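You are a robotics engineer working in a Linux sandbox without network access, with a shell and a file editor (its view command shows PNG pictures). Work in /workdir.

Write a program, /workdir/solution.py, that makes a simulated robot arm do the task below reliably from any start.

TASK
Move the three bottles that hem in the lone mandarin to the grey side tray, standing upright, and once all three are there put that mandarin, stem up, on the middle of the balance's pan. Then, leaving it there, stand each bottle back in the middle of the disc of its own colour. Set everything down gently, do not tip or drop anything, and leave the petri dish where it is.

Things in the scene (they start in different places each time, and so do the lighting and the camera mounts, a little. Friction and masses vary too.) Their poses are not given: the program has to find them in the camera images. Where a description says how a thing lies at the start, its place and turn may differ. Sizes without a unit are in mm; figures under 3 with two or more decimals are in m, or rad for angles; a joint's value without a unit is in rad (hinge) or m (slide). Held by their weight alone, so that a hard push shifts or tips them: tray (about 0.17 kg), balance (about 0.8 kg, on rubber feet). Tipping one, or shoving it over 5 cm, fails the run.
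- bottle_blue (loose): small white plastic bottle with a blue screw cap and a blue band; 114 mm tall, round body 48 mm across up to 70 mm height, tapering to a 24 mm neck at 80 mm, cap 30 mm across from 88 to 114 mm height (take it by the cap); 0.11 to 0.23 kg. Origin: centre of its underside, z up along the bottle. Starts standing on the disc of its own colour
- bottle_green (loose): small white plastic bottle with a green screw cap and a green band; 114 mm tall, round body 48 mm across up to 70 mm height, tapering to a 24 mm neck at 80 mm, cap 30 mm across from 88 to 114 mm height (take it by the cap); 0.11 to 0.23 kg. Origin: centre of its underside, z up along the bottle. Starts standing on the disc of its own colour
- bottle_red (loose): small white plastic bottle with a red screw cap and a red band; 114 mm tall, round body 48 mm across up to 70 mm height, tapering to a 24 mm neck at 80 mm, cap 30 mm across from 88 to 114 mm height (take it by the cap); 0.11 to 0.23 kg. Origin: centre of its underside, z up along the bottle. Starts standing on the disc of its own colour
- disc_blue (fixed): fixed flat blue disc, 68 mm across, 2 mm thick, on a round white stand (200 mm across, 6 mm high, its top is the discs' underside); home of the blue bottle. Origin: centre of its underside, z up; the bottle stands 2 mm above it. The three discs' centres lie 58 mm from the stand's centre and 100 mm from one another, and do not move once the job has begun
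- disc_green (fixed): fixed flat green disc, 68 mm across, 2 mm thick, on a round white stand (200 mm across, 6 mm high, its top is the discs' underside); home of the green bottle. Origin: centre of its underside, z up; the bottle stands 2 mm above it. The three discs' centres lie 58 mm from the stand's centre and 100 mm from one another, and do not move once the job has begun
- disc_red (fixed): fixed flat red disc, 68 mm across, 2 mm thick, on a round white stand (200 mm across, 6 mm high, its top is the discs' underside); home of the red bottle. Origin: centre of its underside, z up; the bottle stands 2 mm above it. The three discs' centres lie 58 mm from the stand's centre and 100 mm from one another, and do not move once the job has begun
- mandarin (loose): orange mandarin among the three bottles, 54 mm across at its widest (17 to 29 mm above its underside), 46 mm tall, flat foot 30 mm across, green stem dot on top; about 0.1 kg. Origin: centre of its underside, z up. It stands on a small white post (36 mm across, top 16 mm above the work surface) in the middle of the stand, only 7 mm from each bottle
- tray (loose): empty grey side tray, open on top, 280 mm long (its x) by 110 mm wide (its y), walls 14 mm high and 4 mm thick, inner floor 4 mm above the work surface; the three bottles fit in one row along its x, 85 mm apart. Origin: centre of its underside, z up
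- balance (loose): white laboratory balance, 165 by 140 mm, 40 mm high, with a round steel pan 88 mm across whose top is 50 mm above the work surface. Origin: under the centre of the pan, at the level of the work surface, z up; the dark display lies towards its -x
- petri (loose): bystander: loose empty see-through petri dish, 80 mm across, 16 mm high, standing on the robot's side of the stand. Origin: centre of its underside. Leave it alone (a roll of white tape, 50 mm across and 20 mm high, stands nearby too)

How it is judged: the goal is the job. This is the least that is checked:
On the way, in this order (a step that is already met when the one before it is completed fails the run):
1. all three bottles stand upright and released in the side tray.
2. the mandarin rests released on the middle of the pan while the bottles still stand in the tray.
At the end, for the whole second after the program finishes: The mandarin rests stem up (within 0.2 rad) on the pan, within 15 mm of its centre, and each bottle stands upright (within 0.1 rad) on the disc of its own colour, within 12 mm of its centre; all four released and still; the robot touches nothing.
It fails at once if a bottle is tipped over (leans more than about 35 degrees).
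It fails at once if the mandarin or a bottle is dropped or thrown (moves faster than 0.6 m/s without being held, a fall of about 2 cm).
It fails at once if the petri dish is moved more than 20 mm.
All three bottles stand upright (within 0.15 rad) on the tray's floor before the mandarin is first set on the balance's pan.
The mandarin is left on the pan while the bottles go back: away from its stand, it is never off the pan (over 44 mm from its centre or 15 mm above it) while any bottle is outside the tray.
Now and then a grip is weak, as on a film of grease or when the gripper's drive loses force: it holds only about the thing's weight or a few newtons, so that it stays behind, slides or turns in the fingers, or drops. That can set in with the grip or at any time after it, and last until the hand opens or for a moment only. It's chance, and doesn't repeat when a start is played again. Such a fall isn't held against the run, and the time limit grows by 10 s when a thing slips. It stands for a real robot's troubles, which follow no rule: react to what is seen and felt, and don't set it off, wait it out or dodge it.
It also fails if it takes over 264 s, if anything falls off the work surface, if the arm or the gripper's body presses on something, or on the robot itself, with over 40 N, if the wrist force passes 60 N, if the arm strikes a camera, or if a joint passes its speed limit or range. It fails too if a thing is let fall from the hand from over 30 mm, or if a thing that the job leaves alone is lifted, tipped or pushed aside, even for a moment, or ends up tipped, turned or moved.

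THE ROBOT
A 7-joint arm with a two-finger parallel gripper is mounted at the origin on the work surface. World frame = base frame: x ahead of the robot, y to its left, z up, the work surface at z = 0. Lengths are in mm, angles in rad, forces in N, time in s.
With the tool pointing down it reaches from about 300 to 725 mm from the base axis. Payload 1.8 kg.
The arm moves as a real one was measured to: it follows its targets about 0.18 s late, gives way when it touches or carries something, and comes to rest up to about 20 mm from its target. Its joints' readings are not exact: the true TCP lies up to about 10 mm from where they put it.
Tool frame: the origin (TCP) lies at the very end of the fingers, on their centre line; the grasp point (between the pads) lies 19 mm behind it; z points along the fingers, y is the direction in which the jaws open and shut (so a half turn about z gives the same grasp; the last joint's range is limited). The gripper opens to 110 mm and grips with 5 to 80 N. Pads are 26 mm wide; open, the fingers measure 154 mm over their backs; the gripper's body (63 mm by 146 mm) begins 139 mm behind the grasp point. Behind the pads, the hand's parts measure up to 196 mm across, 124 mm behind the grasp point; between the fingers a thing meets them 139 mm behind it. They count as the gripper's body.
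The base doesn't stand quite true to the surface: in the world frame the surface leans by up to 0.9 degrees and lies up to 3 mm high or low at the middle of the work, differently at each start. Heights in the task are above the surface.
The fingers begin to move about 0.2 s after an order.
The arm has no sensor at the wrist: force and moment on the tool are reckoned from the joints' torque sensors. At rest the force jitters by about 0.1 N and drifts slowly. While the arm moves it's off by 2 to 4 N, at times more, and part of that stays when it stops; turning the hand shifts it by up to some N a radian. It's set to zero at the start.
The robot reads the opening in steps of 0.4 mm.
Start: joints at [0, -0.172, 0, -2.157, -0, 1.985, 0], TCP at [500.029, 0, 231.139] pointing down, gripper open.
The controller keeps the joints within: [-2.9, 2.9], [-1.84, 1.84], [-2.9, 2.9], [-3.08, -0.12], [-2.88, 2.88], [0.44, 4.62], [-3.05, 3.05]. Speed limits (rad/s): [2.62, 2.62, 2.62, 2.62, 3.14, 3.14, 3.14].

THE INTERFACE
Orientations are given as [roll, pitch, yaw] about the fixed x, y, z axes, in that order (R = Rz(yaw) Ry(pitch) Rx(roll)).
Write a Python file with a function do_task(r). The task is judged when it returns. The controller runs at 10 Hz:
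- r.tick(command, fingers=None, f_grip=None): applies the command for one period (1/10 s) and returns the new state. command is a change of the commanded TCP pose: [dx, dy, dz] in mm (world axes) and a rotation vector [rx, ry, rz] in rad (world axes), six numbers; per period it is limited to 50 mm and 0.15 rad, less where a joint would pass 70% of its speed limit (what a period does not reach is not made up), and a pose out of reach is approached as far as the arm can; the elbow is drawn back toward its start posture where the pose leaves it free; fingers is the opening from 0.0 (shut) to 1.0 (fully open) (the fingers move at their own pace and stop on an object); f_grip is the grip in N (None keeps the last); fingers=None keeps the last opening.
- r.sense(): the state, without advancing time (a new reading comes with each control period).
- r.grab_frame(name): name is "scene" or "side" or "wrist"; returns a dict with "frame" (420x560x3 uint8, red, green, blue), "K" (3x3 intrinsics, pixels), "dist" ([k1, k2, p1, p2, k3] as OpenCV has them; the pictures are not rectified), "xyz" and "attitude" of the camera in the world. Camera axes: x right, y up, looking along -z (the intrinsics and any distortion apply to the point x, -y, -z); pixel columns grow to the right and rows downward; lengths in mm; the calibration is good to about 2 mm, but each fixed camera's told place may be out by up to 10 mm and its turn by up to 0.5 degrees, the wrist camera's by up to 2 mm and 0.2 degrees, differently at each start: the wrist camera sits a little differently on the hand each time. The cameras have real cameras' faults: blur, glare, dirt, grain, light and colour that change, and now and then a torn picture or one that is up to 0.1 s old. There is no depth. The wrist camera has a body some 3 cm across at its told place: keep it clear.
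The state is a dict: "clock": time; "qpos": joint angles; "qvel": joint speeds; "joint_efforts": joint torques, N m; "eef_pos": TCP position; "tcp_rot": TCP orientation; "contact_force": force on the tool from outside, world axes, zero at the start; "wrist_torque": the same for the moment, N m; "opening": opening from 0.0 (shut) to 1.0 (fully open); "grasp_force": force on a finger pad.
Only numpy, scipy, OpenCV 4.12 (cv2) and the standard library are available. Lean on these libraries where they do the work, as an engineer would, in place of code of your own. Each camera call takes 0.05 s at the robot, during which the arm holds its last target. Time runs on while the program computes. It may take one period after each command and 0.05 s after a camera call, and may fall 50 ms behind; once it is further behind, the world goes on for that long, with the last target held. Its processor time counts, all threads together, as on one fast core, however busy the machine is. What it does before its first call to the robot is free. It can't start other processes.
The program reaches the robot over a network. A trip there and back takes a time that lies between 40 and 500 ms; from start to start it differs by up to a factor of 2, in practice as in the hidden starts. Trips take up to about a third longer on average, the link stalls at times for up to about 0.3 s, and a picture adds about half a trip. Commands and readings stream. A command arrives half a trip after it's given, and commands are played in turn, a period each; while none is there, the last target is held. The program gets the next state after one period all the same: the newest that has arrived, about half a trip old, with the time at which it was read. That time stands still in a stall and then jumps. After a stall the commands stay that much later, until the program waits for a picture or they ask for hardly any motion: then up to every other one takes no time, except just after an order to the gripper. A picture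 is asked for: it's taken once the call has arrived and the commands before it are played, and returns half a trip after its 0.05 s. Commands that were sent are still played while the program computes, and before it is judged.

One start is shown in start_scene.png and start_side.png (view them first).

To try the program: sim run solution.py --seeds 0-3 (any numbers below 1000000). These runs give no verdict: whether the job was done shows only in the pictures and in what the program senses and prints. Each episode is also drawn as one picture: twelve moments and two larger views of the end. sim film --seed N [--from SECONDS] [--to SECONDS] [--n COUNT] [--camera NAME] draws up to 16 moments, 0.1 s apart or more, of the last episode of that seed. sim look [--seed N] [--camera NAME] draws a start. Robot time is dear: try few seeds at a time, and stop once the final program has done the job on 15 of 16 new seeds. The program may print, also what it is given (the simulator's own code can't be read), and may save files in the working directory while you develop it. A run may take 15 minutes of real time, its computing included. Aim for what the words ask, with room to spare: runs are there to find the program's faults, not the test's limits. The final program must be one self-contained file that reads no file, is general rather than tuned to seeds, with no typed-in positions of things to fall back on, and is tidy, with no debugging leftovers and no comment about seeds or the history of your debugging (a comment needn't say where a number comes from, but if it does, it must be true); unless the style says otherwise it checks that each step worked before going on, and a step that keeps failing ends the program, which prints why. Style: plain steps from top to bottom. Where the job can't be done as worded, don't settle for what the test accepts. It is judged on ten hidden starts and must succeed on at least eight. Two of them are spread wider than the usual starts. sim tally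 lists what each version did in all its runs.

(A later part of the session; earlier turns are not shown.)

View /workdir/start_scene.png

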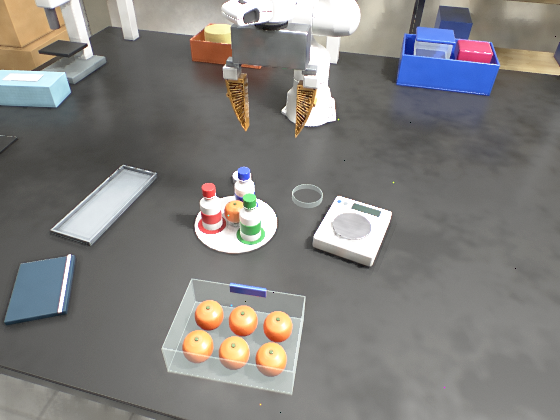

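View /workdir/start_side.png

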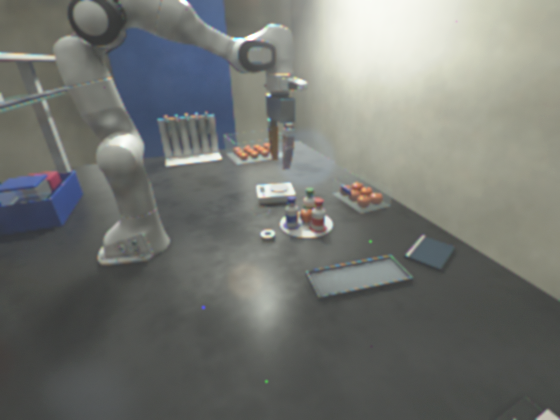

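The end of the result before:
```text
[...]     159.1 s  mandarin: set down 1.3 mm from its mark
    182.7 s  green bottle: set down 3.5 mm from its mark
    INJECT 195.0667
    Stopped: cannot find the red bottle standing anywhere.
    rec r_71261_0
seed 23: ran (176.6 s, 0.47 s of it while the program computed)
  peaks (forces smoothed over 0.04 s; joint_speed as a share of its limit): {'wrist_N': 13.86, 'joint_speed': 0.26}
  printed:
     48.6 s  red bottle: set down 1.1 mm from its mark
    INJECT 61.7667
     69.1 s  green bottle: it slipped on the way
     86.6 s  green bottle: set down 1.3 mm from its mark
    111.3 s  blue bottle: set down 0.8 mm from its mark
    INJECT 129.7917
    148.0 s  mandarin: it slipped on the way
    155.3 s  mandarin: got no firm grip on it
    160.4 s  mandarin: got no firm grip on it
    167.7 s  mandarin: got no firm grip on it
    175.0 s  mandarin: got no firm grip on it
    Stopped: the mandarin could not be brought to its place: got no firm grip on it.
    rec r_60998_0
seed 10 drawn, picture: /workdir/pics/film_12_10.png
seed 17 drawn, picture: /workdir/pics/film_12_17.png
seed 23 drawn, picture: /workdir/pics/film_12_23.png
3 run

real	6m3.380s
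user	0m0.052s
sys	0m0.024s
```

```bash
cd /workdir; sim film --seed 17 --from 57.5 --to 60 --n 12 --camera wrist; sim film --seed 10 --from 195 --to 197.5 --n 12 --camera wrist;  sim film --seed 23 --from 129.6 --to 153 --n 16 --camera scene; python3 sm.py r_73246_0 r_71261_0 r_60998_0; python3 an.py r_60998_0 | tail -42; python3 an.py r_60998_0 im
```

```text
picture: /workdir/pics/part_0_17.png
picture: /workdir/pics/part_1_10.png
picture: /workdir/pics/part_2_23.png
== r_73246_0 trip 0.68
{'tip': [1.0], 'bal': [0.96, 0.97], 'tra': [1.0, 1.0], 'sta': [0.95, 0.95], 'cap': [1.0, 1.0, 1.0, 1.0, 0.0, 0.0, 0.33, 0.46, 0.48, 0.4, 0.38, 0.48, 0.46]}
spots [66, 67, 62, 67, 68, 56, 58, 3, 1, 19, 51, 47, 49, 48, 54, 47, 49, 48]
seat [[-0.0, 0.9], [-0.7, -0.7]]
31 grasp [612.2  51.3 101.8] e [ 0.  -0.4 -0.1] [-1.9  0.6] open 27.0 30 | set [437.2 318.7 100. ] e [ 0.9  0.1 -0. ] [ 0.5 -2.7] dz-min goal 8.6 dur 3.7 Ffree -0.3 Fend 3.3 sank 0.1 gf 30 op 27.0
54 grasp [704.4  87.  101.8] e [-0.6  2.7 -0.3] [10.1  2.4] open 27.0 30 | NO SET
== r_71261_0 trip 0.72
{'tip': [1.0], 'bal': [0.94, 0.93], 'tra': [1.0, 1.0], 'sta': [0.95, 0.95], 'cap': [0.98, 1.0, 1.0, 1.0, 1.0, 1.0, 1.0, 0.94, 0.98, 1.0, 1.0, 1.0, 0.6, 1.0, 1.0, 1.0, 0.0, 0.0, 0.0, 0.38, 0.46, 0.46, 0.35, 0.48, 0.4], 'dis': [0.9, 0.88, 0.88], 'man': [0.81, 0.83, 1.0, 0.98, 0.6]}
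spots [65, 67, 65, 68, 63, 65, 65, 65, 64, 66, 67, 67, 67, 66, 36, 65, 37, 69, 37, 69, 37, 68, 38, 66, 65, 67, 0, 0, 0, 53, 50, 51, 51, 55, 50, 51, 50]
seat [[-0.1, 0.2], [0.1, 0.1], [-0.0, 0.1], [0.0, 0.1], [-0.3, 0.0], [-0.1, 0.1], [-0.1, -0.7], [-0.2, 0.1]]
35 grasp [ 665.  -164.8   96.4] e [-0.6 -0.6  0.5] [1.3 1.2] open 25.9 30 | set [ 354.9 -309.8   94.2] e [ 0.8 -0.3 -0. ] [-1.6 -2.5] dz-min goal 9.6 dur 3.6 Ffree -1.7 Fend 1.9 sank 0.1 gf 30 op 25.9
59 grasp [600.6 -88.5  96.4] e [-0.6  0.8 -0.4] [2.8 2.3] open 25.9 30 | NO SET
76 grasp [ 504.3 -216.8   88.2] e [-0.1  0.3 -0.3] [1.3 1. ] open 25.9 30 | set [ 439.7 -320.8   91.8] e [ 0.9 -0.4 -0. ] [-1.4 -2.6] dz-min goal 8.1 dur 3.9 Ffree -1.2 Fend 2.7 sank 0.1 gf 30 op 25.9
98 grasp [700.4 -70.   96.4] e [-0.   2.   0.2] [7.9 2.2] open 25.9 30 | set [ 524.1 -331.7   92.4] e [ 0.5 -0.6 -0. ] [ 0.5 -3.3] dz-min goal 8.1 dur 3.9 Ffree -1.2 Fend 3.8 sank 0.0 gf 30 op 25.9
128 grasp [ 654.4 -108.6   28.4] e [-0.1  0.5  0.6] [3.  0.9] open 49.8 20 | NO SET
147 grasp [568.2  73.4  13.4] e [ 0.  -0.3  0.5] [-1.6  1.4] open 49.8 20 | set [536.2 291.3  66.1] e [-0.2 -1.2  0. ] [-2.2 -5. ] dz-min goal 8.9 dur 3.1 Ffree -0.2 Fend 2.3 sank 0.1 gf 20 op 49.8
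169 grasp [ 524.3 -333.4   92.1] e [-0.8 -0.8 -0. ] [-2.3  4.2] open 25.9 30 | set [700.3 -76.1  96. ] e [ 1.9 -1.3 -0. ] [-7.2 -3.3] dz-min goal 7.6 dur 4.1 Ffree -1.2 Fend 1.9 sank 0.0 gf 30 op 25.9
191 grasp [ 440.8 -322.4   92.1] e [-0.2 -0.   0.4] [0.8 0.4] open 25.9 30 | NO SET
== r_60998_0 trip 0.62
{'tip': [1.0], 'bal': [0.9, 0.91], 'tra': [0.91, 0.91], 'sta': [0.95, 0.95], 'cap': [0.94, 1.0, 0.98, 1.0, 0.92, 0.94, 1.0, 0.94, 0.92, 1.0, 1.0, 0.65], 'dis': [0.92, 0.81, 0.88], 'man': [0.94, 0.9, 0.0, 0.0, 0.0, 0.73, 0.73, 0.71, 0.71, 0.71]}
spots [65, 66, 67, 66, 68, 68, 66, 65, 65, 67, 65, 56, 67, 54, 67, 54, 9, 7, 16, 65, 67, 11, 67, 16, 67, 13, 68, 13, 67, 13]
seat [[1.0, 0.1], [0.1, -0.0], [0.0, -0.7], [0.9, 0.1], [0.1, 0.2]]
34 grasp [633.9  28.4 103.3] e [-0.5 -1.8 -0.1] [-2.1  2.2] open 27.0 30 | set [ 410.9 -363.   100.9] e [ 0.9  0.2 -0. ] [ 1.1 -4.3] dz-min goal 6.7 dur 4.2 Ffree -1.2 Fend 2.4 sank 0.0 gf 30 op 27.0
57 grasp [575.  106.5 103.3] e [-0.1  0.3  0.3] [0.1 2.3] open 27.0 30 | NO SET
74 grasp [ 540.5 -102.7   95.6] e [-0.2 -0.4 -0.1] [0.4 1.1] open 27.0 30 | set [ 495.  -377.1  101.9] e [ 1.1 -0.4 -0. ] [ 0.5 -5. ] dz-min goal 7.7 dur 4.0 Ffree -1.4 Fend 1.8 sank 0.0 gf 30 op 27.0
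95 grasp [675.  120.1 103.3] e [-0.6  1.4 -0.6] [5.8 3.5] open 27.0 30 | set [ 578.4 -391.3  102.7] e [ 1.4 -0.2 -0. ] [ 1.6 -4.2] dz-min goal 9.1 dur 3.7 Ffree -1.7 Fend 1.3 sank 0.1 gf 30 op 27.0
127 grasp [627.5  84.4  35.3] e [0.5 1.6 0.6] [5.8 0.2] open 50.8 20 | NO SET
152 grasp [474.2 106.9  17.3] e [ 3.6 -5.2 15.5] [ 0.9 -7.4] open 84.1 4 | NO SET
157 grasp [474.3 106.6  17.3] e [-0.6  2.1 25.9] [0.6 0.7] open 84.1 4 | NO SET
165 grasp [474.4 106.7  17.3] e [ 2.4 -2.5 17.2] [-0.5 -6.4] open 84.1 4 | NO SET
172 grasp [474.3 106.7  17.3] e [ 1.7 -1.2 19.3] [ 0.4 -5.5] open 84.1 5 | NO SET
      (19, 'green', (array([ 541.7, -103.4]), 65.08287048339844))
67.0 19 find/see/look cap_green [ 541.7 -103.4   10.8] -> [ 540.9 -103.    10.8] 0.0 0.92
      (20, 'green', (array([ 540.9, -103. ]), 65.061767578125))
69.1 20 find/see/look cap_green [ 540.9 -103.    10.6] -> [ 540.5 -102.7   10.6] 0.0 0.94
      (21, 'green', (array([ 541.5, -102.6]), 56.24466323852539))
      (22, 'green', (array([ 542.5, -102.6]), 56.90487289428711))
      (23, 'green', (array([ 497.2, -377.1]), 67.24588012695312))
86.6 23 find/see/look cap_green [ 497.2 -377.1   17.2] -> [ 496.5 -377.4   17.2] 0.0 1.0
      (24, 'blue', (array([675.7, 119.7]), 65.0915756225586))
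90.5 24 find/see/look cap_blue [675.7 119.7  18.3] -> [675.  120.1  18.3] 0.0 0.94
      (25, 'blue', (array([675., 122.]), 54.81670379638672))
      (26, 'blue', (array([681.3, 125.7]), 55.616661071777344))
      (27, 'blue', (array([ 579. , -392.3]), 56.32417297363281))
111.3 27 find/see/look cap_blue [ 579.  -392.3   17.2] -> [ 579.3 -392.    17.2] 0.0 0.92
      (28, 'red', (array([ 411.1, -364.1]), 65.666259765625))
114.0 28 look_down_on/look cap_red [ 411.1 -364.1   17.2] -> [ 411.4 -363.9   17.2] 0.0 1.0
      (28, 'green', (array([ 493.5, -381.4]), 46.688724517822266))
114.0 28 look_down_on/look cap_green [ 493.5 -381.4   17.2] -> [ 493.4 -381.2   17.2] 0.0 1.0
      (28, 'blue', (array([ 572.3, -398. ]), 15.133365631103516))
114.0 28 look_down_on/look cap_blue [ 572.3 -398.    17.2] -> [ 575.4 -398.9   17.2] 0.0 0.65
117.8 29 measure_discs/look_down_on/look disc_red [640.2  17.7  16.3] -> [635.4  23.4  16.3] 0.0 0.92
117.8 29 measure_discs/look_down_on/look disc_green [575.7 104.7  16.3] -> [577.6 103.9  16.3] 0.0 0.81
117.8 29 measure_discs/look_down_on/look disc_blue [674.7 116.7  16.3] -> [675.8 115.   16.3] 0.0 0.88
120.3 30 find/see/look mand [627.2  83.7  26.3] -> [627.4  83.3  26.3] 0.0 0.94
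      (30, 'stem', (array([627.4,  84.3]), 53.77072525024414))
121.7 31 find/see/look mand [627.4  83.3  26.3] -> [627.5  83.4  26.3] 0.0 0.9
      (31, 'stem', (array([627.5,  84.4]), 53.6068229675293))
      (32, 'stem', (array([626.5,  86.5]), 52.863868713378906))
      (33, 'stem', (array([626.3,  86.3]), 50.95857238769531))
135.4 34 find/see/look mand [501.8 122.    8.7] -> [501.8 122.    8.7] 0.0 0.0
138.7 35 find/see/look mand [501.8 122.    8.7] -> [501.8 122.    8.7] 0.0 0.0
141.9 36 find/see/look mand [497.8 128.    8.7] -> [497.8 128.    8.7] 0.0 0.0
148.0 38 find/see/look mand [473.8 108.    8.3] -> [474.2 106.9   8.3] 0.0 0.73
      (38, 'stem', (array([454.7, 106.9]), 11.461624145507812))
155.3 39 find/see/look mand [474.2 107.9   8.3] -> [474.3 106.6   8.3] 0.0 0.73
      (39, 'stem', (array([454.8, 106.6]), 15.956392288208008))
160.4 40 find/see/look mand [474.3 107.6   8.3] -> [474.4 106.7   8.3] 0.0 0.71
      (40, 'stem', (array([454.9, 106.7]), 13.113359451293945))
167.7 41 find/see/look mand [474.4 107.7   8.3] -> [474.3 106.7   8.3] 0.0 0.71
      (41, 'stem', (array([454.8, 106.7]), 13.181315422058105))
175.0 42 find/see/look mand [474.3 107.7   8.3] -> [474.3 106.7   8.3] 0.0 0.71
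      (42, 'stem', (array([454.8, 106.7]), 13.294309616088867))
```

View /workdir/pics/part_0_17.png

View /workdir/pics/part_1_10.png

View /workdir/m0.png

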